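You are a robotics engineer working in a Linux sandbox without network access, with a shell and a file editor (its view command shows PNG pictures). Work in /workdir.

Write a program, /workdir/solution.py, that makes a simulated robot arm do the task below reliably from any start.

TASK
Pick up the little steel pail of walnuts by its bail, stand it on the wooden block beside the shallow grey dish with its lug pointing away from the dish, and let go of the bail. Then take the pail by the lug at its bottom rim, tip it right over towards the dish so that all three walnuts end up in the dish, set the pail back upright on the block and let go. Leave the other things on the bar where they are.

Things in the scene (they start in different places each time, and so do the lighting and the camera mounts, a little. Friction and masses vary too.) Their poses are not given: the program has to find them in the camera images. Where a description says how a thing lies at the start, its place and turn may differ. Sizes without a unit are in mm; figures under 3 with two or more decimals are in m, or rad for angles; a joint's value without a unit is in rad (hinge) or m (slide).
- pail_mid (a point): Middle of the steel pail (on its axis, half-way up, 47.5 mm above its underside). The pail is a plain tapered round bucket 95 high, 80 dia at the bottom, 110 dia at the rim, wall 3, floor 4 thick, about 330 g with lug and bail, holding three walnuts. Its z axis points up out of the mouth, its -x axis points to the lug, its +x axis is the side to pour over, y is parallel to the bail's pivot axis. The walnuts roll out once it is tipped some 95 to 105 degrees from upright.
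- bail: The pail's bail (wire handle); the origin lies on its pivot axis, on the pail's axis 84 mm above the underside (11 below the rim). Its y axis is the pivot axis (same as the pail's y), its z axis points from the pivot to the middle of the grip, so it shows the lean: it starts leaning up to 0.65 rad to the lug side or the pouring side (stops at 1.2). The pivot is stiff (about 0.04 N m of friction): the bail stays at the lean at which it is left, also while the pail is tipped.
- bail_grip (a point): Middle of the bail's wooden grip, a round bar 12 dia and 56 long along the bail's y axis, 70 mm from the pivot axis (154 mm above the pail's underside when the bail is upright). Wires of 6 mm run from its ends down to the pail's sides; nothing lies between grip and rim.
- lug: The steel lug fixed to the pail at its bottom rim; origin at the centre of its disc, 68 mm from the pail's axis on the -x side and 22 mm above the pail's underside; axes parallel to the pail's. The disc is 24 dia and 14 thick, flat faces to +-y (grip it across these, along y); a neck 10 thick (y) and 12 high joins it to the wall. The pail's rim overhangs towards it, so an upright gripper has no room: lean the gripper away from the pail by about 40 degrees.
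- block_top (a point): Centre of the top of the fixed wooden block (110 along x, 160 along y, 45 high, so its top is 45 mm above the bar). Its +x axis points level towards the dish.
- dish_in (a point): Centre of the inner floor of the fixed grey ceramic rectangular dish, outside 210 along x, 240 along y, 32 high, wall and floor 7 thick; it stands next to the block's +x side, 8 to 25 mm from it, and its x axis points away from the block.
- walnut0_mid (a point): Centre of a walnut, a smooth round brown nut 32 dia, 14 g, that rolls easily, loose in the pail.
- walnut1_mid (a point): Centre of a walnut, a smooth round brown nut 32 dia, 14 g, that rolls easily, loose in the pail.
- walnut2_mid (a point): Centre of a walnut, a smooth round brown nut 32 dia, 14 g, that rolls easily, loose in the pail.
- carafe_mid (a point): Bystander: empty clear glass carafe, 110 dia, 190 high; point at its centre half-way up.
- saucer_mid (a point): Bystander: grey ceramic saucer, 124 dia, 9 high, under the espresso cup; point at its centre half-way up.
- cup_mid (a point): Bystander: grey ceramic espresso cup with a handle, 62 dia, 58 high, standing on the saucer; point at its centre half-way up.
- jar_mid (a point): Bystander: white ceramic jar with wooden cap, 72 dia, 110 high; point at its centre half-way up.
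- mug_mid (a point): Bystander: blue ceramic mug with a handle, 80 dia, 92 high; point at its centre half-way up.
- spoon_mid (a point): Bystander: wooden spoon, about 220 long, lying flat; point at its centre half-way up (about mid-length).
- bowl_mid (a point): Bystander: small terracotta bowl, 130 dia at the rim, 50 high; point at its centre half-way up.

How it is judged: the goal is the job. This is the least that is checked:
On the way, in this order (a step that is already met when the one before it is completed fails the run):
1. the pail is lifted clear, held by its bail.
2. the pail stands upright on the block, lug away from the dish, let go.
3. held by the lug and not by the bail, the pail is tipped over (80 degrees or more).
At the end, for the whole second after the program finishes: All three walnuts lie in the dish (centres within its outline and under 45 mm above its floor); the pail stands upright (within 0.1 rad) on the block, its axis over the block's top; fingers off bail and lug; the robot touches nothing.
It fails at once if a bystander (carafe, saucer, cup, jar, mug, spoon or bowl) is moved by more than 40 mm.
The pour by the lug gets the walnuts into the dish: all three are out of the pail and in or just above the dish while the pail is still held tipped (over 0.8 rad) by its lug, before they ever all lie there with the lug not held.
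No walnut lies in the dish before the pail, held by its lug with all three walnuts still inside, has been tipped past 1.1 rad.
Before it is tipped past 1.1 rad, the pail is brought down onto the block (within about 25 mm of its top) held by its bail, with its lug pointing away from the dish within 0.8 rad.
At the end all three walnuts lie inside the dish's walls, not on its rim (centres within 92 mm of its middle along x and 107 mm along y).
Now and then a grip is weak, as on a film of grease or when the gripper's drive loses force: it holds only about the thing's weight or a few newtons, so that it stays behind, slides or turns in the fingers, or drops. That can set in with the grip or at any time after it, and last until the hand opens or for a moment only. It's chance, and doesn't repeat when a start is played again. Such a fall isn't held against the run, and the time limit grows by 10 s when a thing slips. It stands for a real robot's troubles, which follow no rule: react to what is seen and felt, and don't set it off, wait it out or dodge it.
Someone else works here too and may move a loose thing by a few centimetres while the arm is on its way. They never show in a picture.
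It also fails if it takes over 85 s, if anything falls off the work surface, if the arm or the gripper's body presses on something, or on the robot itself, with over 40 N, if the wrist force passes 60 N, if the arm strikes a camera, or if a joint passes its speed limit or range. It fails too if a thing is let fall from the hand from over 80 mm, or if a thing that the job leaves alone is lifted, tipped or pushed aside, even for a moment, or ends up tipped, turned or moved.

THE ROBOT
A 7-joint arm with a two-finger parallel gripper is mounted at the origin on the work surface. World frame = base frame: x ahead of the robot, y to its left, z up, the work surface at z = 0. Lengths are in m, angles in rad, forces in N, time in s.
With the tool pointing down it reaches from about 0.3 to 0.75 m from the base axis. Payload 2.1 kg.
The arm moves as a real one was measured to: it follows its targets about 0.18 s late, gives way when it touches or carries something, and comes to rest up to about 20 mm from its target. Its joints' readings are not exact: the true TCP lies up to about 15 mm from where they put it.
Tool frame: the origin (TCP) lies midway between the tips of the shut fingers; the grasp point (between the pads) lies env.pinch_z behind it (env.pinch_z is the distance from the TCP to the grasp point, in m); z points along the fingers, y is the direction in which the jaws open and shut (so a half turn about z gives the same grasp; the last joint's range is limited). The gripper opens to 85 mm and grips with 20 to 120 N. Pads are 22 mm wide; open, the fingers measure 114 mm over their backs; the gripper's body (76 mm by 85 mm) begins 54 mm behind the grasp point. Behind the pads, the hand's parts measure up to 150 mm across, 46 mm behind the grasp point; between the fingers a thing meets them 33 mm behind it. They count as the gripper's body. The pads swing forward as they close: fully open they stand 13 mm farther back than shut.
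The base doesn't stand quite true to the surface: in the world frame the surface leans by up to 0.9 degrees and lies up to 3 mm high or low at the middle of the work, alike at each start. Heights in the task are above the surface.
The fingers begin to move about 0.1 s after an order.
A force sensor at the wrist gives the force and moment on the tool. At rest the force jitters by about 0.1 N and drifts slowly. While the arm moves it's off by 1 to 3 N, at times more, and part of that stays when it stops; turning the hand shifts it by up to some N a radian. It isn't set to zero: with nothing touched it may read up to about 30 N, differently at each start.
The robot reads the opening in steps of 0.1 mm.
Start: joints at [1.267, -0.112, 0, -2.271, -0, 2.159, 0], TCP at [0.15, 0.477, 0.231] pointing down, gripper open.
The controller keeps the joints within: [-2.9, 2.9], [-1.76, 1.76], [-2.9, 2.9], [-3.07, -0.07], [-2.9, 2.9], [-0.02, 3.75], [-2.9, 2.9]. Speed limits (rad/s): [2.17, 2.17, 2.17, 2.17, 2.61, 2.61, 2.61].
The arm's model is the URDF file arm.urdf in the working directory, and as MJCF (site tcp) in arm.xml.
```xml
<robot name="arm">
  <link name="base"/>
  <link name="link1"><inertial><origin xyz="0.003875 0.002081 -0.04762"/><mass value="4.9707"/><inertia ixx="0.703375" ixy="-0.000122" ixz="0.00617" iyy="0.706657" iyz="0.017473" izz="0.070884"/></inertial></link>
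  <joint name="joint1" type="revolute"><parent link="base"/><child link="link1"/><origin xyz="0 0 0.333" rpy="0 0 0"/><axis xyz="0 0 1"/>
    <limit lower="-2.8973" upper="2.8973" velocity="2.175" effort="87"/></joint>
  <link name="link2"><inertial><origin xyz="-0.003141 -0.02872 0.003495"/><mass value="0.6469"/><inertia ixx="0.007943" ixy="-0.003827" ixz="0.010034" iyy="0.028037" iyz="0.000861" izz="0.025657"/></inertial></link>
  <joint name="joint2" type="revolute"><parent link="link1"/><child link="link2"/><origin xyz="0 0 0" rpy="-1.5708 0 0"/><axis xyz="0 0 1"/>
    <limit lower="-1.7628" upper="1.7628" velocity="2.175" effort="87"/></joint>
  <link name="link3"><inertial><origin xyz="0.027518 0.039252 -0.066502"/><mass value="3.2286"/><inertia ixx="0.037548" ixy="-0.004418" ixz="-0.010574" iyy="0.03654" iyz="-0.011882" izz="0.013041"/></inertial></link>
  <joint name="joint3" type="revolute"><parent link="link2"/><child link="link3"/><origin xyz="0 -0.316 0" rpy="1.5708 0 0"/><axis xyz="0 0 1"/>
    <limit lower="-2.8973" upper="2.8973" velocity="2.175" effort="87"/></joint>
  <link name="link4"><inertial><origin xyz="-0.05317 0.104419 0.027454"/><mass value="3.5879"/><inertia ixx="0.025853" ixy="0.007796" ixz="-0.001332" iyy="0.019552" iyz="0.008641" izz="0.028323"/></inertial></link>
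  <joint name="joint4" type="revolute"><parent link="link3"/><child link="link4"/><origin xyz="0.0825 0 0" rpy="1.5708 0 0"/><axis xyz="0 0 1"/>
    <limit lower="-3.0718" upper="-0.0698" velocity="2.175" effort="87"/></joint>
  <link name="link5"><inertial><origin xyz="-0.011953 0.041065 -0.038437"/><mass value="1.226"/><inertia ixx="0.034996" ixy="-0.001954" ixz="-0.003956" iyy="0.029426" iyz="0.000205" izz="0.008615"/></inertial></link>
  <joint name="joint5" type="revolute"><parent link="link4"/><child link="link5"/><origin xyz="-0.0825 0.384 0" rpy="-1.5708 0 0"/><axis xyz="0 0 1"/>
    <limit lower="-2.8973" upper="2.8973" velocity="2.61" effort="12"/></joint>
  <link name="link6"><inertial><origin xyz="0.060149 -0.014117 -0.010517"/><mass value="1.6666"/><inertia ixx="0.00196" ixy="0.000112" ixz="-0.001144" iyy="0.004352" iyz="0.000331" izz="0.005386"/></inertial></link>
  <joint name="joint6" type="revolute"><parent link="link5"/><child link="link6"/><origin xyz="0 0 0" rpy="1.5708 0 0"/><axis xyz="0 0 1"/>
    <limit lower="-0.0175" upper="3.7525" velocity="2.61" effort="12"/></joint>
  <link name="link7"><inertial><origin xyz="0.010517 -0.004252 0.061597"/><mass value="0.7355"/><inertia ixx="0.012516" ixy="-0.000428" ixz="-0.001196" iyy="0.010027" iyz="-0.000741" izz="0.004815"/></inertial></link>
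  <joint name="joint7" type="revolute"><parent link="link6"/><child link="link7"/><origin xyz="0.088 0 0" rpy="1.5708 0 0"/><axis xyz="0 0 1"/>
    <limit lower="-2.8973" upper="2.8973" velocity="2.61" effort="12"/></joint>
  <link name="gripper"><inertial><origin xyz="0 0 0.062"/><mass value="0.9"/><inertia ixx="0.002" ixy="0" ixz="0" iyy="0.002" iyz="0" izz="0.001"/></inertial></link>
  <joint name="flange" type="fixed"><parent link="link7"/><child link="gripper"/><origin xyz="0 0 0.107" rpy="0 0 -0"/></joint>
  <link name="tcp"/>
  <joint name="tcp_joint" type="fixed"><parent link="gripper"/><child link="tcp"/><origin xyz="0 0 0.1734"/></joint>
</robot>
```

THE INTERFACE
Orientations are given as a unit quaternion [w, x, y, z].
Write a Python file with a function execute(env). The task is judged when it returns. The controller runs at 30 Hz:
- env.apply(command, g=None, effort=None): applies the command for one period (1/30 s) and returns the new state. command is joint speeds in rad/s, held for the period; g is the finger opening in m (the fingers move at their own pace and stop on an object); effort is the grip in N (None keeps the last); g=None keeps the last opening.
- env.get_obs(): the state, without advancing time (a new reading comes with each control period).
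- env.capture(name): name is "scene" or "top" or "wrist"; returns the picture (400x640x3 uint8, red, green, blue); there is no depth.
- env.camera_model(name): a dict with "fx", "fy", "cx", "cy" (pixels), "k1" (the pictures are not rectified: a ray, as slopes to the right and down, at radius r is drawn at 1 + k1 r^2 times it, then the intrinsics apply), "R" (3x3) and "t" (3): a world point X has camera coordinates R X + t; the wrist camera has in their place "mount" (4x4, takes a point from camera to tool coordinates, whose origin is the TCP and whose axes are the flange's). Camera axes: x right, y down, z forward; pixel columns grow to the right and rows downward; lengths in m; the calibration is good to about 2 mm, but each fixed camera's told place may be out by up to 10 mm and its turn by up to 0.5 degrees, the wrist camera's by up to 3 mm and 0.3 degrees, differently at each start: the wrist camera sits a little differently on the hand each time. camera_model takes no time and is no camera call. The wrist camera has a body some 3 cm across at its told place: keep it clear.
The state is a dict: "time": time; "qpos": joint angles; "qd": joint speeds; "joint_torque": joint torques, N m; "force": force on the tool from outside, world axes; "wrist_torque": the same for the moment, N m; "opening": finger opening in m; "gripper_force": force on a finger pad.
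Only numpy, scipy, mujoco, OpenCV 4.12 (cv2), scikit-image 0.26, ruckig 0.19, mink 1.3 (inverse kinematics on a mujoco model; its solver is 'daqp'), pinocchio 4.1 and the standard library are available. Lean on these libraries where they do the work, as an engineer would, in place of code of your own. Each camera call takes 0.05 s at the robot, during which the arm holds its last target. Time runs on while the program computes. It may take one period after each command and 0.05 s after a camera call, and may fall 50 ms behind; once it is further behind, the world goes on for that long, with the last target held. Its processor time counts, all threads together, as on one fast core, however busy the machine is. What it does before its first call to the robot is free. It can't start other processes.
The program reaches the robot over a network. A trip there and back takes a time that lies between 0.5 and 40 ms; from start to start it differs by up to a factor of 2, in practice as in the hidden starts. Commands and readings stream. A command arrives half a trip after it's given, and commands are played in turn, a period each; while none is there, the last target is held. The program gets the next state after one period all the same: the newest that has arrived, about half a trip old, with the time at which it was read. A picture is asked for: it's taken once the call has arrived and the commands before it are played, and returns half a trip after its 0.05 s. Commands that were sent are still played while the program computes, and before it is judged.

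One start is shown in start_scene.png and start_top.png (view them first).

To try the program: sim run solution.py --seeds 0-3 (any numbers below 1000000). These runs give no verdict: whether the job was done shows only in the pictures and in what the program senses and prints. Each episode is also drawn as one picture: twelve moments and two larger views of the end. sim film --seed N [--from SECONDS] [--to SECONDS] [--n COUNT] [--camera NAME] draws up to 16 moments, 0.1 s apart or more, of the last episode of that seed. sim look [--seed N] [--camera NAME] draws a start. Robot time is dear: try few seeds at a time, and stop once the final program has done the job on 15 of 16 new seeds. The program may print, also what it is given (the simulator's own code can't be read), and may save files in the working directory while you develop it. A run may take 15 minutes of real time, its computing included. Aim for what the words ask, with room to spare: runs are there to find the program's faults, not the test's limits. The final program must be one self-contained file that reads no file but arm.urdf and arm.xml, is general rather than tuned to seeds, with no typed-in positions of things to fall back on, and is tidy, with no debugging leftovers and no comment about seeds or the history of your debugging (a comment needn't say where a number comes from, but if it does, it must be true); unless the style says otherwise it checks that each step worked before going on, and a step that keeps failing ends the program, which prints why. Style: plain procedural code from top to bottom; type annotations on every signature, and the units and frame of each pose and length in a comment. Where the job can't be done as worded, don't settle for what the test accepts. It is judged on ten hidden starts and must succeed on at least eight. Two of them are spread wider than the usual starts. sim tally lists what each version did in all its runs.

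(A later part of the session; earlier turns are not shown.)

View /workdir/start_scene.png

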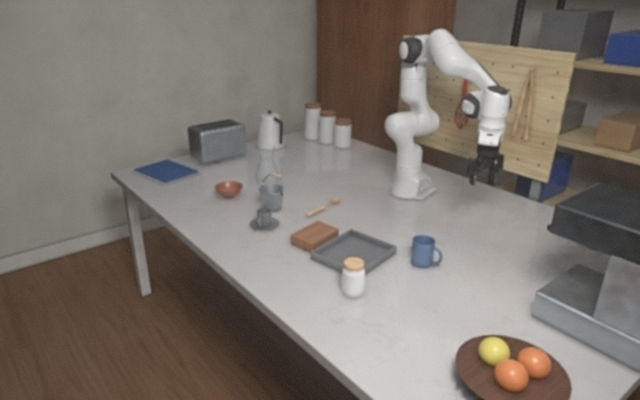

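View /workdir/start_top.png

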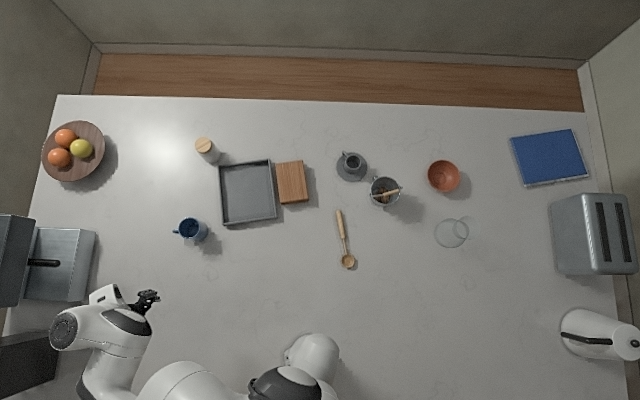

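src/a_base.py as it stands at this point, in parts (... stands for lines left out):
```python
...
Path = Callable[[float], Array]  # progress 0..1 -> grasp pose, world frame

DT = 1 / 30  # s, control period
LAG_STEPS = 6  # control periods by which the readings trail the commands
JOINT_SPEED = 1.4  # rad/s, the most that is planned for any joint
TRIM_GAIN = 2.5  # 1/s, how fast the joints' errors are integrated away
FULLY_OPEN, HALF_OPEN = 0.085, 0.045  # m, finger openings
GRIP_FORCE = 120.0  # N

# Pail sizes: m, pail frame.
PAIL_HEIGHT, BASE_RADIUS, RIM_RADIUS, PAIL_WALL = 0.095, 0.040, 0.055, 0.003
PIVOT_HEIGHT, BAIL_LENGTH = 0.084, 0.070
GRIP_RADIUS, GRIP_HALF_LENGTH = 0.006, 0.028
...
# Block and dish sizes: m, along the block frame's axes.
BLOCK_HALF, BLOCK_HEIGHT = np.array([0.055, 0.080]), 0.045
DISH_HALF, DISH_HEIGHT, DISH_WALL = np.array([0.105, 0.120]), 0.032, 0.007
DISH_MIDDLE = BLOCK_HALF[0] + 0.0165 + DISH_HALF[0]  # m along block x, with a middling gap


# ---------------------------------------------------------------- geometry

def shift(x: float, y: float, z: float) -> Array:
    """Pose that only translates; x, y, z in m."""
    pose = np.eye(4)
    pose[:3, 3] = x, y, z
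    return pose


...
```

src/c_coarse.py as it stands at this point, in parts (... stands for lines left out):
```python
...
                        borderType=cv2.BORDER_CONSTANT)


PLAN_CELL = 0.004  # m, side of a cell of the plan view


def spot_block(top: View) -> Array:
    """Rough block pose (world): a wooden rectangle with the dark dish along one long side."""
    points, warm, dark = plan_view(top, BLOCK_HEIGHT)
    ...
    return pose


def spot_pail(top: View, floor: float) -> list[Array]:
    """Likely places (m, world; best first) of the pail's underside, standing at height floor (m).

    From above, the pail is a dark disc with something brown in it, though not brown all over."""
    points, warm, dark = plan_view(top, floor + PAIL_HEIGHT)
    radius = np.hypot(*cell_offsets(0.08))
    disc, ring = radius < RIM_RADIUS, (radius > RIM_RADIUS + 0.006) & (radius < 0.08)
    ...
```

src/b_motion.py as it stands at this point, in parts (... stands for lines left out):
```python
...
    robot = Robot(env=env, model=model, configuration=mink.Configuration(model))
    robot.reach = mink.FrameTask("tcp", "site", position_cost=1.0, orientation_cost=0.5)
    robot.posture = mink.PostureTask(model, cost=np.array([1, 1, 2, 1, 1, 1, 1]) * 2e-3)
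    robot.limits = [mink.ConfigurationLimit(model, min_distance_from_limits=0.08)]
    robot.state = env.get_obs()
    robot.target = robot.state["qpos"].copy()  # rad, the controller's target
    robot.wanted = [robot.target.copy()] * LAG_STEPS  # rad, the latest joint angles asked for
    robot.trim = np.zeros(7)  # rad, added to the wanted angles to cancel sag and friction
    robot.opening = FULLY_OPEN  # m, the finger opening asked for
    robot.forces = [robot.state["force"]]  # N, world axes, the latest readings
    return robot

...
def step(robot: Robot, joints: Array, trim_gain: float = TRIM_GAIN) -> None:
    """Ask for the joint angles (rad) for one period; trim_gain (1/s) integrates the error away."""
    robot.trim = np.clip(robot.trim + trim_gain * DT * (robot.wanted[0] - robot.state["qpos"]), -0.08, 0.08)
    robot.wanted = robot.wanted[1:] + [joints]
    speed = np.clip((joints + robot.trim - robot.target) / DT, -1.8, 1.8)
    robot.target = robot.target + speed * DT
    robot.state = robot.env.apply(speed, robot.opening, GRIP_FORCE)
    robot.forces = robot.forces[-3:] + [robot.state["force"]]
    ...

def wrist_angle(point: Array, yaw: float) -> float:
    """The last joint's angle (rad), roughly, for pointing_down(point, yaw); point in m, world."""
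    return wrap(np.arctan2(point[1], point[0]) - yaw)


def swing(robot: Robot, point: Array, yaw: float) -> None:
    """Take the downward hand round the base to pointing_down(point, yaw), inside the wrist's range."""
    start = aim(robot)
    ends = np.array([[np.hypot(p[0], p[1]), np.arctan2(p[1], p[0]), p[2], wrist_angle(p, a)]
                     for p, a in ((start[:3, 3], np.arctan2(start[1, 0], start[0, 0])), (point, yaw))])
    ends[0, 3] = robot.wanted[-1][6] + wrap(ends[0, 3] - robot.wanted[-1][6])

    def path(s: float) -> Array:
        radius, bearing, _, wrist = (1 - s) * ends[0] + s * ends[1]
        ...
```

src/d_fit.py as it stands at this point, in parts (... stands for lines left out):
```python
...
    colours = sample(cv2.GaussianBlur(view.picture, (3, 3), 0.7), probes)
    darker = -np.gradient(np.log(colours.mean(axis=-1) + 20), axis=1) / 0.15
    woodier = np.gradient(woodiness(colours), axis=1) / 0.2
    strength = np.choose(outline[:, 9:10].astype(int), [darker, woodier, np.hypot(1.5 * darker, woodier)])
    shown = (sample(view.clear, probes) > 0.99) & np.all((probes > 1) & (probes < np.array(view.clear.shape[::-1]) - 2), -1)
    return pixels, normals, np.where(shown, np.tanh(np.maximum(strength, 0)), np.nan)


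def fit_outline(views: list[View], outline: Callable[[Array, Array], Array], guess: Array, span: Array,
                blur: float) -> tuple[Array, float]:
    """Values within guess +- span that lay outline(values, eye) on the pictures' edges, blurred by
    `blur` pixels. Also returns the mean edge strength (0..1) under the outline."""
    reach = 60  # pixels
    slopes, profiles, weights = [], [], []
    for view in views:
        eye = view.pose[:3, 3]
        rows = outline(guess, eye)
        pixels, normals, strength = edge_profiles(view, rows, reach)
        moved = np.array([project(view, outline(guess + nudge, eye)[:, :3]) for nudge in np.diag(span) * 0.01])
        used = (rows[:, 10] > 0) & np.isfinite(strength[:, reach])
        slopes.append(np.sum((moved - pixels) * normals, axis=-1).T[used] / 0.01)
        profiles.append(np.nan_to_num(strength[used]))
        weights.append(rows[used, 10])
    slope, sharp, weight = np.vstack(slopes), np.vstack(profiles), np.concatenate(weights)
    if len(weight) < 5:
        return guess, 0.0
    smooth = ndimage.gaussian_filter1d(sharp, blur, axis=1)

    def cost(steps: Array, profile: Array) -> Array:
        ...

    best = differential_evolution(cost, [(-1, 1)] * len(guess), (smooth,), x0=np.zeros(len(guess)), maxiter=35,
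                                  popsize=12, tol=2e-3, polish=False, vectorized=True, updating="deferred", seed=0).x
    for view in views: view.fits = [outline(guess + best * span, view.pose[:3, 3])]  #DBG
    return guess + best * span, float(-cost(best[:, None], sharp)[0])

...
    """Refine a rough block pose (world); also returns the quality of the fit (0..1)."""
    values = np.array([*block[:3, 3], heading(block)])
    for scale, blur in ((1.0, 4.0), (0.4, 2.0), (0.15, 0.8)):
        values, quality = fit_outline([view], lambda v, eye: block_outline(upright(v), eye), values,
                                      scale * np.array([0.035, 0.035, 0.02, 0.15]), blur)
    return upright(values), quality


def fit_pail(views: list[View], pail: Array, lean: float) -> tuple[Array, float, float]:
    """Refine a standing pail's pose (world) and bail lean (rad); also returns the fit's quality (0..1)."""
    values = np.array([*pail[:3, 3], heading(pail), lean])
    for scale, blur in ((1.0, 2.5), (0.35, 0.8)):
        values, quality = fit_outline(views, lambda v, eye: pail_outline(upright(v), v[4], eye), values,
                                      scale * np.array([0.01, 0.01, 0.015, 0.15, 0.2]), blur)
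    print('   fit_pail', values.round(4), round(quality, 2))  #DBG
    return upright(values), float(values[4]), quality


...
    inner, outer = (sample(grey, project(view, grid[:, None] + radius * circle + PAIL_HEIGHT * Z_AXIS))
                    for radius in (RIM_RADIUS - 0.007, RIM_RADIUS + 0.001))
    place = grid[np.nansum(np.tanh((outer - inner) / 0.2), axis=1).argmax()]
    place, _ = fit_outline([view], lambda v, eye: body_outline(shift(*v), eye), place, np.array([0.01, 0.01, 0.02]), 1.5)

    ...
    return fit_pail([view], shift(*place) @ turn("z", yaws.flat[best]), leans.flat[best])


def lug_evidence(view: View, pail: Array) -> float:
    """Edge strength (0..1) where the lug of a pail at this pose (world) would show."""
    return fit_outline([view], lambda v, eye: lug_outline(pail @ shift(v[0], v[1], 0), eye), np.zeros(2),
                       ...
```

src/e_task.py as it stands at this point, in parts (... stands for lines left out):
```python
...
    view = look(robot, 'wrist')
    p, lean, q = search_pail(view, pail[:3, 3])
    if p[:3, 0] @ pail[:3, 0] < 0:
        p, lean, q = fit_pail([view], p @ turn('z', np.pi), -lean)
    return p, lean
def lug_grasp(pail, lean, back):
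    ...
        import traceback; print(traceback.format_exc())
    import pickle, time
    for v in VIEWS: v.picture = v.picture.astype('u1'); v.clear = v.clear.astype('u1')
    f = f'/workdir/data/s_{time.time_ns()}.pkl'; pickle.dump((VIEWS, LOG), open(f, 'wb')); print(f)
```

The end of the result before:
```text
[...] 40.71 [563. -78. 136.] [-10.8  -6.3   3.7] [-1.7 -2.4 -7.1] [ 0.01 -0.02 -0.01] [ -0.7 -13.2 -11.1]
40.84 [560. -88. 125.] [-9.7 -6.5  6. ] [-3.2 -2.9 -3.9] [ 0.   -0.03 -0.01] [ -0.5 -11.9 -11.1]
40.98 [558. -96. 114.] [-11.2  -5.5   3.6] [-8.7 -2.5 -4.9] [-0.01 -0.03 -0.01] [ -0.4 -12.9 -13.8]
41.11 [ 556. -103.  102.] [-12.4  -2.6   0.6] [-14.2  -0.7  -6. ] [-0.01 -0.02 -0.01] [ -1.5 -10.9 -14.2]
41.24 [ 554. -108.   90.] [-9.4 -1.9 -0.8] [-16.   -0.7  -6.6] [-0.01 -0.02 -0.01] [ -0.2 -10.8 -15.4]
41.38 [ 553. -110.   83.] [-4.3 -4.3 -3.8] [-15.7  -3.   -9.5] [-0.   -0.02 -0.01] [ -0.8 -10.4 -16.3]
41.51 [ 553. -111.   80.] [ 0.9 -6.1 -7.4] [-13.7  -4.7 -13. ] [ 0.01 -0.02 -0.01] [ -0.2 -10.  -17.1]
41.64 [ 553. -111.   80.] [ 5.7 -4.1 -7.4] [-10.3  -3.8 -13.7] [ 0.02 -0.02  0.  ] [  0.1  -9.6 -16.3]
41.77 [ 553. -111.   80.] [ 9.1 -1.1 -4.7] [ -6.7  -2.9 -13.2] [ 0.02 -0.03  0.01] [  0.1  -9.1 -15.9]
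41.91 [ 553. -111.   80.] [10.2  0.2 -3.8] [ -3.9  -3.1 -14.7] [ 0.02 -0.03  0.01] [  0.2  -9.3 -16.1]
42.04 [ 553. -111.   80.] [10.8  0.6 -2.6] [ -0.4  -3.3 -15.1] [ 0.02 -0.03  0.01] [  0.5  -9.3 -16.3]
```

```bash
cd /workdir; python - <<'E'
def sub(f,*pairs):
    s=open(f).read()
    for a,b in pairs:
        assert a in s,a
        s=s.replace(a,b)
    open(f,'w').write(s)
sub('src/a_base.py',("LAG_STEPS = 6  # control periods by which the readings trail the commands\n",
"""LAG_STEPS = 7  # how many commands back lies the one that a reading answers to
EXTRA_LAG = np.array([-0.035, 0.025, -0.01, 0.045, -0.025, 0.0, -0.005])  # s, each joint's lag beyond that
STICTION = np.array([0.009, 0.018, 0.005, 0.02, 0.018, 0.02, 0.022])  # rad by which friction holds each joint back
"""),
("GRIP_FORCE = 120.0  # N\n","GRIP_FORCE = 120.0  # N\nPLAN_CELL = 0.004  # m, side of a cell in the plan view of the bar\n"),
("with a middling gap\n","""with a middling gap
WALNUT_RADIUS = 0.016  # m

LOOK_HEIGHT = 0.245  # m, world z of the grasp point for looking round; the fingers clear the carafe
CARRY_HEIGHT = 0.085  # m, world z of the carried pail's underside; it clears the cup
BAIL_REST = -0.3  # rad, lean at which the bail is left: on the lug's side, out of the walnuts' way
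LUG_LEAN = 0.78  # rad, the hand's lean away from the pail when it holds the lug
BRINK = 1.15  # rad, a tilt at which the walnuts are still safely in the pail
LAST_START = 68.0  # s, a pour begun later than this would overrun the time limit
"""))
sub('src/c_coarse.py',("PLAN_CELL = 0.004  # m, side of a cell of the plan view\n\n\n",""))
sub('src/b_motion.py',("limits=0.08","limits=0.15"),
("to cancel sag and friction\n","to cancel sag\n    robot.drag = np.zeros(7)  # -1..1, the way each joint last moved\n"),
("""    robot.wanted = robot.wanted[1:] + [joints]
    speed = np.clip((joints + robot.trim - robot.target) / DT, -1.8, 1.8)
""","""    change = joints - robot.wanted[-1]
    robot.wanted = robot.wanted[1:] + [joints]
    robot.drag += (np.sign(change) - robot.drag) * np.minimum(np.abs(change) / 0.003, 0.3)
    target = joints + robot.trim + STICTION * robot.drag + EXTRA_LAG * change / DT
    speed = np.clip((target - robot.target) / DT, -1.8, 1.8)
"""))
s=open('src/b_motion.py').read()
s+='''def emptied(robot: Robot) -> bool:
    """Whether the fingers have shut on nothing."""
    return robot.state["opening"] < 0.004


def grip_firm(robot: Robot, width: float) -> bool:
    """Whether the fingers press hard on something about `width` (m) thick."""
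    return -0.005 < robot.state["opening"] - width < 0.003 and robot.state["gripper_force"] > GRIP_FORCE / 2


def set_down(robot: Robot) -> bool:
    """Lower the held thing slowly, by 35 mm at most; True once the wrist feels its weight go."""
    start = force(robot)[2]
    landed = not move(robot, shift(0, 0, -0.035) @ aim(robot), speed=0.025, trim_gain=0,
                      stop=lambda: force(robot)[2] - start > 3.0 or emptied(robot))
    move(robot, grasp_pose(robot, robot.wanted[1]), trim_gain=0)  # take back the commands still on their way
    hold(robot, 0.2, trim_gain=0)
    # From here on, plan from where the hand has come to rest.
    robot.trim += robot.wanted[-1] - robot.state["qpos"]
    robot.wanted = [robot.state["qpos"].copy()] * LAG_STEPS
    D(robot, 'set down', landed, force(robot)[2] - start)  #DBG
    return landed


def D(robot,*a): print(round(robot.state['time'],2),*[np.round(x,4) if not isinstance(x,(str,bool)) else x for x in a],'| F',force(robot).round(1),'o',round(robot.state['opening']*1e3,1),round(robot.state['gripper_force']),'e',((hand(robot)-aim(robot))[:3,3]*1e3).round(1))  #DBG
np.set_printoptions(suppress=True)  #DBG
'''
open('src/b_motion.py','w').write(s)
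sub('src/d_fit.py',
("""def fit_outline(views: list[View], outline""","def fit_outline(view: View, outline"),
("on the pictures' edges","on the picture's edges"),
("""    slopes, profiles, weights = [], [], []
    for view in views:
        eye = view.pose[:3, 3]
        rows = outline(guess, eye)
        pixels, normals, strength = edge_profiles(view, rows, reach)
        moved = np.array([project(view, outline(guess + nudge, eye)[:, :3]) for nudge in np.diag(span) * 0.01])
        used = (rows[:, 10] > 0) & np.isfinite(strength[:, reach])
        slopes.append(np.sum((moved - pixels) * normals, axis=-1).T[used] / 0.01)
        profiles.append(np.nan_to_num(strength[used]))
        weights.append(rows[used, 10])
    slope, sharp, weight = np.vstack(slopes), np.vstack(profiles), np.concatenate(weights)
    if len(weight) < 5:
        return guess, 0.0
""","""    eye = view.pose[:3, 3]
    rows = outline(guess, eye)
    pixels, normals, strength = edge_profiles(view, rows, reach)
    used = (rows[:, 10] > 0) & np.isfinite(strength[:, reach])
    if used.sum() < 5:
        return guess, 0.0
    moved = np.array([project(view, outline(guess + nudge, eye)[:, :3]) for nudge in np.diag(span) * 0.01])
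    slope = np.sum((moved - pixels) * normals, axis=-1).T[used] / 0.01  # pixels along each normal per span
    sharp, weight = np.nan_to_num(strength[used]), rows[used, 10]
"""),
("    for view in views: view.fits = [outline(guess + best * span, view.pose[:3, 3])]","    view.fits = [outline(guess + best * span, eye)]"),
("fit_outline([view],","fit_outline(view,"),("fit_outline(views,","fit_outline(view,"),("fit_pail(views: list[View]","fit_pail(view: View"),("fit_pail([view]","fit_pail(view"),
("    print('   fit_pail', values.round(4), round(quality, 2))  #DBG\n",""),
("""    strength = np.choose(outline[:, 9:10].astype(int), [darker, woodier, np.hypot(1.5 * darker, woodier)])
""","""    strength = np.choose(outline[:, 9:10].astype(int),
                         [np.maximum(darker, -0.4 * darker), woodier, np.hypot(1.5 * darker, woodier)])
"""),
("def lug_evidence",'''def track_pail(view: View, pail: Array, lean: float) -> tuple[Array, float, float]:
    """Find a standing pail again that may have been moved from this pose (world) and lean (rad)."""
    moved, _ = fit_outline(view, lambda v, eye: pail_outline(shift(*v, 0) @ pail, lean, eye), np.zeros(2),
                           np.full(2, 0.045), 2.5)
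    found, found_lean, _ = search_pail(view, pail[:3, 3])
    if found[:3, 0] @ pail[:3, 0] < 0:
        found, found_lean = found @ turn("z", np.pi), -found_lean
    fits = [fit_pail(view, *guess) for guess in ((pail, lean), (shift(*moved, 0) @ pail, lean), (found, found_lean))]
    b = max(fits, key=lambda fit: fit[2]); view.fits = [pail_outline(b[0], b[1], view.pose[:3, 3])]; print('     track', round(view.time, 1), b[0][:3, 3].round(4), round(heading(b[0]), 2), round(b[1], 2), [round(f[2], 2) for f in fits])  #DBG
    return max(fits, key=lambda fit: fit[2])


def lug_evidence'''))
s=open('src/d_fit.py').read()
s+='''def fit_hanging(view: View, pail: Array, lean: float) -> tuple[Array, float]:
    """Pose (world) and lean (rad) of the pail hanging from the fingers, given those it had when gripped."""
    grip = shift(*grip_pose(pail, lean)[:3, 3] - pail[:3, 3]) @ pail  # at the grip, with the pail's axes

    def pose(v: Array) -> Array:  # v: slide (3; m), roll, the bail's pitch, the pail's pitch (rad)
        return (grip @ shift(*v[:3]) @ turn("x", v[3]) @ turn("y", v[4]) @ shift(0, 0, -BAIL_LENGTH)
                @ turn("y", v[5] - v[4]) @ shift(0, 0, -PIVOT_HEIGHT))

    fits = []
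    for share in (0.0, 0.35, 0.7, 1.0):  # how far the bail has swung towards hanging straight down
        values = np.array([0, 0, 0, 0, lean * (1 - share), np.clip(-lean * share, -0.2, 0.2)])
        for scale, blur in ((1.0, 2.5), (0.4, 1.0)):
            values, quality = fit_outline(view, lambda v, eye: pail_outline(pose(v), v[4] - v[5], eye), values,
                                          scale * np.array([0.005, 0.008, 0.012, 0.1, 0.12, 0.12]), blur)
        fits.append((quality - 0.02 * share, values))
    best = max(fits, key=lambda fit: fit[0])[1]
    view.fits = [pail_outline(pose(best), best[4] - best[5], view.pose[:3, 3])]; print('     hang', best.round(3), round(lean, 2), [round(f[0], 2) for f in fits])  #DBG
    return pose(best), float(best[4] - best[5])


def fit_on_lug(view: View, pail: Array) -> Array:
    """Pose (world) of the pail held by its lug, which may have turned or slid from the expected pose."""
    def pose(v: Array) -> Array:  # v: slide (3; m), turn about the lug's axis (rad)
        return pail @ shift(*LUG + v[:3]) @ turn("y", v[3]) @ shift(*-LUG)

    fits = []
    for pitch in (0.0, -0.2, 0.2, 0.4, 0.6):
        values = np.array([0, 0, 0, pitch])
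        for scale, blur in ((1.0, 3.0), (0.35, 1.0)):
            values, quality = fit_outline(view, lambda v, eye: body_outline(pose(v), eye), values,
                                          scale * np.array([0.008, 0.004, 0.008, 0.12]), blur)
        fits.append((quality - 0.05 * (pitch != 0), values))
    b = max(fits, key=lambda fit: fit[0])[1]; view.fits = [body_outline(pose(b), view.pose[:3, 3])]; print('     onlug', round(view.time, 1), b.round(3), [round(f[0], 2) for f in fits])  #DBG
    return pose(max(fits, key=lambda fit: fit[0])[1])


def count_walnuts(top: View, block: Array) -> int:
    """Walnuts in the dish, from the area of brown in it; block is the pose (world) as this camera sees it."""
    cell = 0.002  # m
    half = DISH_HALF - DISH_WALL
    x, y = np.mgrid[-half[0]:half[0]:cell, -half[1]:half[1]:cell]
    points = np.stack([x + DISH_MIDDLE, y, np.full_like(x, DISH_WALL + WALNUT_RADIUS - BLOCK_HEIGHT)], axis=-1)
    warm = cv2.blur(warmth(sample(top.picture, project(top, transform(block, points)))), (3, 3))
    labels, _ = ndimage.label(warm - np.median(warm) > 0.25)
    areas = np.bincount(labels.ravel())[1:] * cell ** 2
    print('     areas', (areas / (np.pi * WALNUT_RADIUS ** 2)).round(2))  #DBG
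    return int(np.round(areas / (np.pi * WALNUT_RADIUS ** 2)).sum())


'''
open('src/d_fit.py','w').write(s)
E
cat > src/e_task.py <<'E'
# ---------------------------------------------------------------- finding things

GOOD_FIT = 0.28  # the least quality at which a fitted outline is believed


def look_down_on(robot: Robot, point: Array, yaw: float) -> View:
    """Wrist picture from above the point (m, world), with tool x heading at yaw (rad)."""
    ahead = 0.06  # m, which brings the camera nearly over the point
    swing(robot, np.array([point[0] + ahead * np.cos(yaw), point[1] + ahead * np.sin(yaw), LOOK_HEIGHT]), yaw)
    hold(robot, 0.35)
    return look(robot, "wrist")


def measure_block(robot: Robot, rough: Array) -> Array:
    """The block's pose (world) as the wrist camera sees it, starting from a rough one."""
    for _ in range(2):
        block, quality = fit_block(look_down_on(robot, rough[:3, 3] * 0.95, bearing_of(rough[:3, 3])), rough)
        D(robot, 'block', block[:3, 3], heading(block), quality)  #DBG
        if quality > GOOD_FIT:
            return block
    raise RuntimeError("the wrist camera cannot make out the block")


def measure_pail(robot: Robot, places: list[Array]) -> tuple[Array, float]:
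    """Pose (world) and bail lean (rad) of the pail standing near one of the places (m, world)."""
    for place in places:
        pail, lean, quality = search_pail(look_down_on(robot, place, bearing_of(place)), place)
        D(robot, 'pail', place, pail[:3, 3], heading(pail), lean, quality)  #DBG
        if quality < GOOD_FIT + 0.08:
            continue
        # The rim hides the lug from above, so look down each of the two sides where it may be.
        yaw = bearing_of(place) + wrap(2 * (heading(pail) - np.pi / 2 - bearing_of(place))) / 2
        for offset in (0.09, 0.13):  # m from the pail's axis
            sides = []
            for _ in range(2):
                pail, lean = pail @ turn("z", np.pi), -lean
                view = look_down_on(robot, transform(pail, -offset * X_AXIS), yaw)
                pail, lean, _ = track_pail(view, pail, lean)
                sides.append(lug_evidence(view, pail))
            D(robot, 'lug', sides)  #DBG
            if abs(sides[1] - sides[0]) > 0.15:
                return (pail, lean) if sides[1] > sides[0] else (pail @ turn("z", np.pi), -lean)
    raise RuntimeError("no upright pail with a lug is to be seen")


def see_pail(robot: Robot, pail: Array, lean: float) -> tuple[Array, float]:
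    """Let the arm settle, then measure the standing pail's pose (world) and lean (rad) afresh."""
    for _ in range(2):
        hold(robot, 0.4)
        seen, seen_lean, quality = track_pail(look(robot, "wrist"), pail, lean)
        if quality > GOOD_FIT:
            return seen, seen_lean
    raise RuntimeError("the pail is not standing upright where it should be")


# ---------------------------------------------------------------- by the bail

def bail_grasp(pail: Array, lean: float, above: float = 0.0) -> Array:
    """Grasp pose (world), `above` (m) the one that has the wooden grip deep between the pads."""
    return pointing_down(grip_pose(pail, lean)[:3, 3] + (above - 0.003) * Z_AXIS, heading(pail) - np.pi / 2)


def reach_bail(robot: Robot, pail: Array, lean: float) -> tuple[Array, float]:
    """Bring the open fingers round the wooden grip; returns the pail's pose (world) and lean (rad)."""
    robot.opening = HALF_OPEN
    for _ in range(3):
        hover = bail_grasp(pail, lean, above=0.06)
        swing(robot, np.array([*hover[:2, 3], max(hover[2, 3], LOOK_HEIGHT - 0.015)]), heading(pail) - np.pi / 2)
        pail, lean = see_pail(robot, pail, lean)
        if distance(hover, bail_grasp(pail, lean, above=0.06)) > 0.015:
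            continue
        if move(robot, bail_grasp(pail, lean), speed=0.12, stop=bumped(robot, 10)):
            pail, lean = see_pail(robot, pail, lean)
            D(robot, 'at bail', (np.linalg.inv(hand(robot)) @ bail_grasp(pail, lean))[:3, 3])  #DBG
            if distance(hand(robot), bail_grasp(pail, lean)) < 0.012:
                return pail, lean
        move(robot, shift(0, 0, 0.05) @ aim(robot))
    raise RuntimeError("cannot get the fingers round the bail")


def check_hanging(robot: Robot, held: Array, lean: float) -> tuple[Array, float, bool]:
    """The carried pail's pose (grasp frame) and lean (rad), and whether they have left those given."""
    hold(robot, 0.3)
    view = look(robot, "wrist")
    expected = hand(robot) @ held
    seen, seen_lean = fit_hanging(view, expected, lean)
    mouth = shift(0, 0, PAIL_HEIGHT)
    D(robot, 'hanging', distance(seen @ mouth, expected @ mouth), tilt(seen))  #DBG
    if distance(seen @ mouth, expected @ mouth) < 0.012:
        return held, lean, False
    return np.linalg.inv(hand(robot)) @ seen, seen_lean, True


def let_go_of_bail(robot: Robot) -> None:
    """Open the fingers and draw them back from the bail."""
    set_fingers(robot, HALF_OPEN)
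    D(robot, 'opened')  #DBG
    move(robot, shift(0, 0, 0.012) @ aim(robot) @ shift(0, 0, -0.05))


def carry_by_bail(robot: Robot, pail: Array, lean: float, stand: Array) -> tuple[bool, Array]:
    """Carry the pail (pose, world; lean in rad) to the pose `stand` (world), and leave the fingers shut.

    Returns whether that worked and where (m, world) the pail's underside was when last held."""
    pail, lean = reach_bail(robot, pail, lean)
    set_fingers(robot, 0.0)
    D(robot, 'shut')  #DBG
    if not grip_firm(robot, 2 * GRIP_RADIUS):
        return False, pail[:3, 3]
    held = np.linalg.inv(hand(robot)) @ pail  # the pail's pose in the grasp frame
    held = shift(0, -grip_pose(held, lean)[1, 3], 0) @ held  # the jaws have centred the grip
    lift = CARRY_HEIGHT - pail[2, 3]
    if not move(robot, shift(0, 0, lift) @ aim(robot), speed=0.12, stop=lambda: emptied(robot)):
        return False, pail[:3, 3]
    if check_hanging(robot, held, lean)[2] or not grip_firm(robot, 2 * GRIP_RADIUS):
        if not emptied(robot) and move(robot, shift(0, 0, 0.025 - lift) @ aim(robot), 0.12, stop=lambda: emptied(robot)):
            set_down(robot)
        return False, pail[:3, 3]

    # Cross over first and turn the pail afterwards, low over the block, where the lug has room.
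    start, goal = aim(robot), stand @ np.linalg.inv(held)
    yaw = x_heading(start) + bearing_of(goal[:3, 3]) - bearing_of(start[:3, 3])
    over = pointing_down(np.array([*stand[:2, 3], start[2, 3]]), yaw) @ shift(-held[0, 3], -held[1, 3], 0)
    if not move(robot, over, speed=0.3, stop=lambda: emptied(robot)):
        return False, (hand(robot) @ held)[:3, 3]
    twist = wrist_angle_now(robot) - wrist_angle(over[:3, 3], x_heading(goal))
    drop = goal[2, 3] + 0.02 - over[2, 3]
    follow(robot, lambda s: shift(0, 0, s * drop) @ stand @ turn("z", s * twist) @ np.linalg.inv(stand) @ over,
           stop=lambda: emptied(robot))
    held, lean, slipped = check_hanging(robot, held, lean)
    if emptied(robot):
        return False, stand[:3, 3]

    hanging = aim(robot) @ held
    clearance = 0.012 + BASE_RADIUS * np.sin(tilt(hanging))  # m, under the middle of the pail
    move(robot, shift(*stand[:3, 3] + clearance * Z_AXIS - hanging[:3, 3]) @ aim(robot), speed=0.1)
    hold(robot, 0.3)
    if not set_down(robot) or emptied(robot):
        return False, stand[:3, 3]
    if slipped:  # it hangs askew and has landed on its edge: lead it upright
        lean += pitch_of(np.linalg.inv(stand) @ hanging)
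        move(robot, bail_grasp(stand, lean), speed=0.06, trim_gain=0)
        held = np.linalg.inv(aim(robot)) @ stand
    if lean > BAIL_REST + 0.1:
        start = aim(robot)
        pivot = start @ held @ shift(0, 0, PIVOT_HEIGHT)
        follow(robot, lambda s: pivot @ turn("y", s * (BAIL_REST - lean)) @ np.linalg.inv(pivot) @ start,
               spin=0.7, stop=bumped(robot, 20), trim_gain=0.7)
        D(robot, 'swung')  #DBG
    return True, stand[:3, 3]


def inspect(robot: Robot, stand: Array, lean: float) -> tuple[Array, float]:
    """Look from the lug's side at the pail near `stand` (pose, world); returns its pose and lean (rad)."""
    move(robot, lug_lookout(stand))
    return see_pail(robot, stand, lean)


def stands_well(pail: Array, block: Array) -> bool:
    """Whether the pail is well on the block with its lug away from the dish (poses, world)."""
    on_block = np.linalg.inv(block) @ pail
    print('     on block', on_block[:3, 3].round(4), round(heading(on_block), 2))  #DBG
    return bool(np.all(np.abs(on_block[:3, 3]) < [0.025, 0.045, 0.02]) and abs(heading(on_block)) < 0.45)


def stand_on_block(robot: Robot, places: list[Array], block: Array, stand: Array) -> tuple[Array, float]:
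    """Fetch the pail from one of the places (m, world) to `stand`; returns its pose (world) and lean (rad)."""
    pail, lean = measure_pail(robot, places)
    for _ in range(4):
        carried, place = carry_by_bail(robot, pail, lean, stand)
        let_go_of_bail(robot)
        if carried:
            pail, lean = inspect(robot, stand, min(lean, BAIL_REST))
            if stands_well(pail, block) and lean < 0.15:
                return pail, lean
            print("The pail or its bail is out of place on the block; taking the bail again.")
            move(robot, bail_grasp(pail, lean, above=0.08))
        else:
            print("The bail slipped; taking it again.")
            if np.linalg.norm(place - pail[:3, 3]) > 0.01:
                pail, lean = measure_pail(robot, [np.array([*place[:2], z]) for z in (0.0, block[2, 3])])
    raise RuntimeError("cannot stand the pail on the block by its bail")


# ---------------------------------------------------------------- by the lug

def lug_grasp(pail: Array, back: float = 0.006, lean: float = LUG_LEAN) -> Array:
    """Grasp pose (world) pointing at the lug from `back` (m) away, leaning (rad) away from the pail."""
    return pail @ shift(*LUG) @ turn("y", np.pi - lean) @ shift(0, 0, -back)


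def lug_lookout(pail: Array) -> Array:
    """Grasp pose (world) from which the wrist camera sees the whole pail and its lug."""
    return lug_grasp(pail, back=0.16, lean=0.6)


def tipped(stand: Array, angle: float) -> Array:
    """Pose (world) of the pail tipped by angle (rad) over the dish-side edge of its base at `stand`.

    It skims the block and the dish: the walnuts have little way to fall, and so has a slipping pail."""
    slope = max(angle - np.arctan2(PAIL_HEIGHT, RIM_RADIUS - BASE_RADIUS), 0)  # rad, of the lower wall
    to_edge = BLOCK_HALF[0] - BASE_RADIUS  # m, from the base's edge to the block's
    to_dish = to_edge + 0.025 + DISH_WALL  # m, on to the inside of the dish's wall at the widest gap
    rise = max(to_edge * np.tan(slope), to_dish * np.tan(slope) + DISH_HEIGHT - BLOCK_HEIGHT,
               PAIL_HEIGHT * np.sin(slope) + DISH_WALL - BLOCK_HEIGHT)
    clearance = np.interp(angle, [0, 0.4], [0.014, 0.006])  # m
    return stand @ shift(BASE_RADIUS, 0, clearance + rise) @ turn("y", angle) @ shift(-BASE_RADIUS, 0, 0)


def choose_stand(robot: Robot, block: Array) -> Array:
    """Pose (world) for the pail on the block: as square and central as the arm's reach allows."""
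    inward = -np.sign(block[:3, 1] @ block[:3, 3])
    for offset, yaw in ((0, 0), (0.02, 0), (0.02, 0.15), (0.02, -0.15), (0.02, 0.3), (0.02, -0.3)):  # m, rad
        stand = block @ shift(0, inward * offset, 0) @ turn("z", yaw)
        poses = [line(aim(robot), lug_lookout(stand))(s) for s in np.linspace(0.2, 1, 5)] + [lug_grasp(stand, 0.05)]
        poses += [lug_grasp(tipped(stand, angle)) for angle in np.linspace(0, POUR_ANGLE, 10)]
        joints = [robot.wanted[-1]]
        try:
            for pose in poses:
                joints.append(solve(robot, pose, joints[-1]))
        except RuntimeError:
            continue
        if max(q[3] for q in joints) < -0.9:  # rad, the elbow stays well bent
            print('     stand', offset, yaw)  #DBG
            return stand
    raise RuntimeError("the block is too far away for the arm to pour from")


def reach_lug(robot: Robot, pail: Array, lean: float) -> Array:
    """Bring the open fingers round the lug; returns the pail's pose (world). The bail's lean is in rad."""
    for _ in range(3):
        move(robot, lug_grasp(pail, back=0.05))
        before = pail
        pail, _ = see_pail(robot, pail, lean)
        if distance(before, pail) > 0.012:
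            continue
        if move(robot, lug_grasp(pail), speed=0.08, stop=bumped(robot, 10)):
            hold(robot, 0.5)
            seen, _, quality = track_pail(look(robot, "wrist"), pail, lean)
            D(robot, 'at lug', (np.linalg.inv(hand(robot)) @ lug_grasp(seen))[:3, 3])  #DBG
            if quality < GOOD_FIT or distance(seen, pail) < 0.008:
                return pail
    raise RuntimeError("cannot get the fingers round the lug")


def check_on_lug(robot: Robot, held: Array) -> tuple[Array, bool]:
    """The pose (grasp frame) of the pail held by its lug, and whether it has slipped from `held`."""
    view = look(robot, "wrist")
    seen = np.linalg.inv(hand(robot)) @ fit_on_lug(view, hand(robot) @ held)
    mouth = shift(0, 0, PAIL_HEIGHT)
    slipped = distance(seen @ mouth, held @ mouth) > 0.007
    D(robot, 'on lug', distance(seen @ mouth, held @ mouth))  #DBG
    return (seen if slipped else held), slipped


def tip(robot: Robot, stand: Array, held: Array, angle: float, spin: float) -> None:
    """Turn the pail (held: its pose in the grasp frame) to tipped(stand, angle) at spin (rad/s)."""
    if emptied(robot):
        return
    start = aim(robot)
    now = pitch_of(np.linalg.inv(stand) @ start @ held)
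    off_path = np.linalg.inv(tipped(stand, now) @ np.linalg.inv(held)) @ start
    rejoin = line(off_path, np.eye(4))
    follow(robot, lambda s: tipped(stand, now + s * (angle - now)) @ np.linalg.inv(held) @ rejoin(1 - (1 - s) ** 2),
           speed=0.15, spin=spin, stop=lambda: emptied(robot))
    hold(robot, 0.2)


def pour_by_lug(robot: Robot, pail: Array, lean: float, stand: Array) -> None:
    """Take the lug of the pail (pose, world; lean in rad), pour, set it down at `stand` and let go.

    If the grip proves weak while the walnuts are still inside, the pail is set down unpoured."""
    pail = reach_lug(robot, pail, lean)
    stand = shift(0, 0, pail[2, 3] - stand[2, 3]) @ stand  # the block's height as seen from close by
    set_fingers(robot, 0.0)
    D(robot, 'shut')  #DBG
    if grip_firm(robot, 2 * LUG_HALF_THICKNESS):
        view = look(robot, "wrist")
        squared = hand(robot) @ np.linalg.inv(lug_grasp(np.eye(4)))  # the jaws have squared the pail up
        held = np.linalg.inv(hand(robot)) @ fit_on_lug(view, squared)  # the pail's pose in the grasp frame
        for angle, spin, pause in ((0.0, 0.5, 0.1), (BRINK, 0.8, 0.0), (POUR_ANGLE, 0.35, 0.5)):
            tip(robot, stand, held, angle, spin)
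            hold(robot, pause)
            held, slipped = check_on_lug(robot, held)
            if slipped or not grip_firm(robot, 2 * LUG_HALF_THICKNESS):
                print("The lug is slipping; setting the pail down.")
                break
        for back in (0.8, 0.0):  # rad
            if back < angle:
                tip(robot, stand, held, back, spin=0.8)
                held, slipped = check_on_lug(robot, held)
        if not emptied(robot):
            hold(robot, 0.2)
            lower_by_lug(robot, stand, held)
    set_fingers(robot, HALF_OPEN)
    D(robot, 'opened')  #DBG
    move(robot, aim(robot) @ shift(0, 0, -0.05), speed=0.2)


def lower_by_lug(robot: Robot, stand: Array, held: Array) -> None:
    """Stand the pail (held: its pose in the grasp frame) down from just above `stand` (pose, world)."""
    if not set_down(robot):
        print("The block was not felt under the pail.")
    if tilt(aim(robot) @ held) > 0.06:  # it has turned in the fingers and landed on its edge
        move(robot, stand @ np.linalg.inv(held), speed=0.05, spin=0.5, stop=bumped(robot, 12), trim_gain=0)
        hold(robot, 0.2, trim_gain=0)


def empty_pail(robot: Robot, pail: Array, lean: float, block: Array, stand: Array, block_from_top: Array) -> None:
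    """Pour until the walnuts lie in the dish and the pail stands on the block (poses, world; lean in rad)."""
    for _ in range(4):
        if robot.state["time"] > LAST_START:
            raise RuntimeError("there is no time left for a pour")
        pour_by_lug(robot, pail, lean, stand)
        pail, lean = inspect(robot, stand, lean)
        walnuts = count_walnuts(look(robot, "top"), block_from_top)
        print(f"Walnuts seen in the dish: {walnuts}.")
        if walnuts >= 3 and stands_well(pail, block):
            return
    raise RuntimeError("cannot get all the walnuts into the dish and the pail back on the block")


def execute(env: Any) -> None:
    """Do the whole job, or stop and say why not."""
    robot = connect(env)
    try:
        top = look(robot, "top")
        block_from_top, _ = fit_block(top, spot_block(top))
        places = spot_pail(top)
        block = measure_block(robot, block_from_top)
        stand = choose_stand(robot, block)
        pail, lean = stand_on_block(robot, places, block, stand)
        empty_pail(robot, pail, lean, block, stand, block_from_top)
        print("Done: the walnuts are in the dish and the pail stands on the block.")
    except RuntimeError as reason:
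        print(f"Stopped: {reason}.")
    except Exception: import traceback; print(traceback.format_exc())  #DBG
    import pickle, time  #DBG
    for v in VIEWS: v.picture = v.picture.astype('u1'); v.clear = v.clear.astype('u1')  #DBG
    f = f'/workdir/data/s_{time.time_ns()}.pkl'; pickle.dump((VIEWS, LOG), open(f, 'wb')); print(f)  #DBG
E
cat > ed.py <<'E'
def sub(f,*pairs):
    s=open(f).read()
    for a,b in pairs:
        assert a in s,a
        s=s.replace(a,b)
    open(f,'w').write(s)
E
python - <<'E'
from ed import sub
sub('src/a_base.py',("LAST_START","POUR_ANGLE = 1.95  # rad, a tilt well past that at which they roll out\nLAST_START"),
("def tilt(",'''def x_heading(pose: Array) -> float:
    """Direction (rad about the parent's z) of the pose's x axis."""
    return float(np.arctan2(pose[1, 0], pose[0, 0]))


def bearing_of(point: Array) -> float:
    """Direction (rad about world z) from the robot's base to the point (m, world)."""
    return float(np.arctan2(point[1], point[0]))


def pitch_of(pose: Array) -> float:
    """Angle (rad) by which the pose's z axis leans towards its parent's +x."""
    return float(np.arctan2(pose[0, 2], pose[2, 2]))


def distance(a: Array, b: Array) -> float:
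    """Distance (m) between the origins of two poses in the same frame."""
    return float(np.linalg.norm(a[:3, 3] - b[:3, 3]))


def tilt('''))
sub('src/b_motion.py',("""    return wrap(np.arctan2(point[1], point[0]) - yaw)
""",'''    return wrap(bearing_of(point) - yaw)


def wrist_angle_now(robot: Robot) -> float:
    """wrist_angle (rad) for the pose last asked for, counted the way the wrist is wound."""
    pose, joint = aim(robot), robot.wanted[-1][6]
    return joint + wrap(wrist_angle(pose[:3, 3], x_heading(pose)) - joint)
'''),
("""    start = aim(robot)
    ends = np.array([[np.hypot(p[0], p[1]), np.arctan2(p[1], p[0]), p[2], wrist_angle(p, a)]
                     for p, a in ((start[:3, 3], np.arctan2(start[1, 0], start[0, 0])), (point, yaw))])
    ends[0, 3] = robot.wanted[-1][6] + wrap(ends[0, 3] - robot.wanted[-1][6])
""","""    ends = np.array([[np.hypot(p[0], p[1]), bearing_of(p), p[2], wrist] for p, wrist in
                     ((aim(robot)[:3, 3], wrist_angle_now(robot)), (point, wrist_angle(point, yaw)))])
    if abs(ends[1, 3] - ends[0, 3]) > 6:  # a small turn across the half-turn mark: do not unwind
        ends[1, 3] = ends[0, 3] + wrap(ends[1, 3] - ends[0, 3])
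"""))
sub('src/c_coarse.py',("top: View, floor: float","top: View"),(", standing at height floor (m)"," on the bar"),("floor + PAIL_HEIGHT","PAIL_HEIGHT"))
E
cat > mk.sh <<'E'
cat src/*.py > dev.py; cp dev.py lib.py; grep -v '#DBG' dev.py > solution.py
E
sh mk.sh
cat > t4.py <<'E'
# kinematic dry run, no simulator
import solution as S, numpy as np, time
from solution import *
np.set_printoptions(precision=2,suppress=True,linewidth=200)
class Env:
    pinch_z=.0187
    def __init__(s): s.q=np.array([1.267,-.112,0,-2.271,0,2.159,0]); s.Q=[]
    def get_obs(s): return dict(qpos=s.q.copy(),force=np.zeros(3),opening=.012,gripper_force=100,time=0)
def step(r,j,g=0): r.wanted=r.wanted[1:]+[j]; r.env.q=j; r.env.Q.append(j); r.state=r.env.get_obs()
S.step=step; S.see_pail=lambda r,p,l:(p,l); S.check_hanging=lambda r,h,l:(h,l,False); S.set_down=lambda r:move(r,shift(0,0,-.012)@aim(r))
S.look=lambda *a:None; S.track_pail=lambda v,p,l:(p,l,1); S.fit_on_lug=lambda v,p:p
rng=np.random.default_rng(0)
for i in range(60):
    B=upright([rng.uniform(.4,.7),rng.uniform(-.1,.22),.045,1.57+rng.uniform(-.5,.5)]); P=np.array([rng.uniform(.32,.62),rng.uniform(-.48,-.15),0])
    P=upright([*P,bearing_of(P)+np.pi*1.5+rng.uniform(-.3,.3)*(1 if i%2 else 10)]); l=rng.uniform(-.65,.65)
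    r=connect(Env()); st='a'
    ev=iter([0,1]); S.lug_evidence=lambda *a:next(ev); S.search_pail=lambda *a:(P,l,1); S.fit_block=lambda *a:(B,1)
    try:
        measure_block(r,B); st='stand'; s=choose_stand(r,B); st='meas'; measure_pail(r,[P[:3,3]]); st='carry'; carry_by_bail(r,P,l,s); let_go_of_bail(r); st='insp'; inspect(r,s,0); st='pour'; pour_by_lug(r,s,0,s); inspect(r,s,0)
        Q=np.array(r.env.Q); 
        if i<14: print(i,round(len(Q)/30,1),round(heading(s)-heading(B),2),Q.min(0),Q.max(0))
    except RuntimeError as e: print(i,'FAIL',st,e,B[:2,3],round(heading(B),2),P[:2,3],round(wrist_angle(P[:3,3],heading(P)-np.pi/2),2),r.wanted[-1])
E
python t4.py
```

```text
0 32.9 0.15 [-0.71 -0.44 -0.21 -2.72 -0.74  1.18 -0.26] [ 1.27  1.03  0.09 -1.02  1.01  2.46  2.43]
1 FAIL meas the arm cannot reach [ 0.62 -0.49  0.24] [0.62 0.07] 2.01 [ 0.56 -0.48] 2.93 [ 0.27  0.35 -0.18 -1.69  0.07  2.03 -0.04]
2 35.3 -0.15 [-0.68 -0.11 -0.23 -2.27 -1.09  1.49 -2.61] [ 1.27  0.88  0.12 -1.13  0.61  2.35  2.45]
3 37.5 0.0 [-0.59 -0.17 -0.25 -2.55 -0.79  1.42 -0.88] [ 1.27  0.53  0.14 -1.42  0.91  2.47  2.75]
4 37.6 0.0 [-0.74 -0.11 -0.26 -2.27 -0.89  1.48 -1.3 ] [ 1.27  0.8   0.15 -1.32  0.76  2.29  2.36]
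5 41.3 0.0 [-0.59 -0.11 -1.87 -2.43 -1.02  1.41 -0.82] [ 1.92  0.84 -0.   -0.89  0.91  2.44  2.76]
6 FAIL meas the arm cannot reach [ 0.64 -0.45  0.24] [0.58 0.01] 1.46 [ 0.59 -0.41] 2.4 [-0.51  0.87 -0.19 -0.84  0.14  1.7  -0.05]
7 FAIL stand the block is too far away for the arm to pour from [0.65 0.15] 1.31 [ 0.58 -0.46] -3.04 [ 0.35  0.48 -0.15 -1.48  0.08  1.96 -0.04]
8 34.6 0.15 [-0.77 -0.37 -0.31 -2.54 -0.69  1.09 -1.36] [ 1.27  1.04  0.15 -0.99  1.14  2.51  2.51]
9 41.4 0.0 [-0.44 -1.61 -1.76 -2.63 -2.28  0.5  -2.77] [ 2.69  0.2  -0.   -1.44  0.05  2.46  2.43]
10 37.9 0.15 [-0.57 -0.11 -0.2  -2.27 -0.77  1.19 -2.74] [ 1.27  1.09  0.16 -0.76  0.95  2.38  2.36]
11 FAIL stand the block is too far away for the arm to pour from [0.7 0.2] 1.53 [ 0.55 -0.32] 3.12 [ 0.36  0.72 -0.13 -1.08  0.09  1.8  -0.04]
12 FAIL meas the arm cannot reach [ 0.66 -0.44  0.24] [0.52 0.14] 1.78 [ 0.6  -0.44] 1.77 [ 0.44  0.11 -0.19 -2.01  0.02  2.12 -0.02]
13 FAIL stand the block is too far away for the arm to pour from [ 0.69 -0.1 ] 1.93 [ 0.61 -0.16] -2.93 [ 0.01  0.6  -0.2  -1.31  0.12  1.89 -0.06]
18 FAIL carry the arm cannot reach [ 0.4  -0.31  0.23] [ 0.67 -0.03] 1.19 [ 0.41 -0.29] 2.82 [-0.37 -0.   -0.05 -2.16 -0.    2.15 -0.13]
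21 FAIL carry the arm cannot reach [ 0.31 -0.37  0.23] [0.65 0.03] 1.9 [ 0.32 -0.36] -2.89 [-0.64  0.09 -0.07 -2.04  0.01  2.13  0.37]
24 FAIL meas the arm cannot reach [ 0.69 -0.37  0.24] [0.66 0.06] 1.41 [ 0.62 -0.38] -1.24 [-0.38  0.38 -0.04 -1.63  0.02  2.01 -1.12]
29 FAIL meas the arm cannot reach [ 0.67 -0.42  0.24] [0.46 0.08] 1.67 [ 0.61 -0.46] -3.14 [ 0.39 -0.1  -0.2  -2.27 -0.02  2.17  0.02]
30 FAIL meas the arm cannot reach [ 0.61 -0.5   0.24] [0.45 0.02] 1.13 [ 0.54 -0.45] -2.51 [-0.7   0.53 -0.2  -1.41  0.11  1.93  0.42]
31 FAIL meas the arm cannot reach [ 0.66 -0.44  0.24] [0.54 0.19] 1.84 [ 0.59 -0.44] -2.89 [ 0.49  0.2  -0.16 -1.89  0.04  2.09 -0.03]
34 FAIL stand the block is too far away for the arm to pour from [0.55 0.22] 1.25 [ 0.61 -0.22] -3.03 [ 0.52  0.24 -0.15 -1.84  0.04  2.08 -0.03]
35 FAIL pour the arm cannot reach [0.55 0.19 0.16] [0.58 0.11] 1.98 [ 0.34 -0.2 ] -3.07 [ 2.32 -1.58 -1.36 -2.   -1.79  1.13  2.24]
36 FAIL stand the block is too far away for the arm to pour from [0.7  0.15] 1.56 [ 0.45 -0.19] -0.66 [ 0.31  0.66 -0.15 -1.19  0.09  1.85 -0.04]
41 FAIL stand the block is too far away for the arm to pour from [0.63 0.08] 1.16 [ 0.44 -0.46] -3.13 [ 0.28  0.38 -0.17 -1.63  0.07  2.01 -0.04]
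43 FAIL carry the arm cannot reach [ 0.49 -0.23  0.23] [ 0.57 -0.09] 1.78 [ 0.49 -0.21] 3.12 [-0.2   0.18 -0.05 -1.92  0.01  2.1   0.13]
44 FAIL stand the block is too far away for the arm to pour from [0.7  0.01] 1.24 [ 0.44 -0.23] -2.78 [ 0.14  0.6  -0.18 -1.29  0.1   1.88 -0.05]
49 FAIL carry the arm cannot reach [ 0.38 -0.32  0.23] [0.59 0.1 ] 1.14 [ 0.39 -0.29] -3.08 [-0.41  0.07 -0.07 -2.06  0.01  2.13  0.21]
50 FAIL meas the arm cannot reach [ 0.6  -0.52  0.24] [ 0.68 -0.05] 1.66 [ 0.53 -0.43] -2.02 [-0.65  0.3  -0.21 -1.76  0.07  2.05  0.93]
51 FAIL carry the arm cannot reach [ 0.58 -0.27  0.23] [0.67 0.01] 1.31 [ 0.57 -0.29] -3.13 [-0.29  0.51 -0.06 -1.43  0.03  1.94  0.12]
53 FAIL carry the arm cannot reach [ 0.52 -0.23  0.23] [ 0.52 -0.03] 1.82 [ 0.51 -0.24] -2.89 [-0.26  0.34 -0.08 -1.69  0.03  2.03  0.34]
57 FAIL carry the arm cannot reach [ 0.32 -0.5   0.23] [ 0.52 -0.04] 2.01 [ 0.35 -0.48] -3.04 [-0.72  0.39 -0.11 -1.62  0.05  2.01  0.2 ]
59 FAIL carry the arm cannot reach [ 0.56 -0.17  0.23] [0.57 0.21] 1.91 [ 0.55 -0.19] 3.06 [-0.13  0.32 -0.06 -1.73  0.02  2.04  0.06]
```

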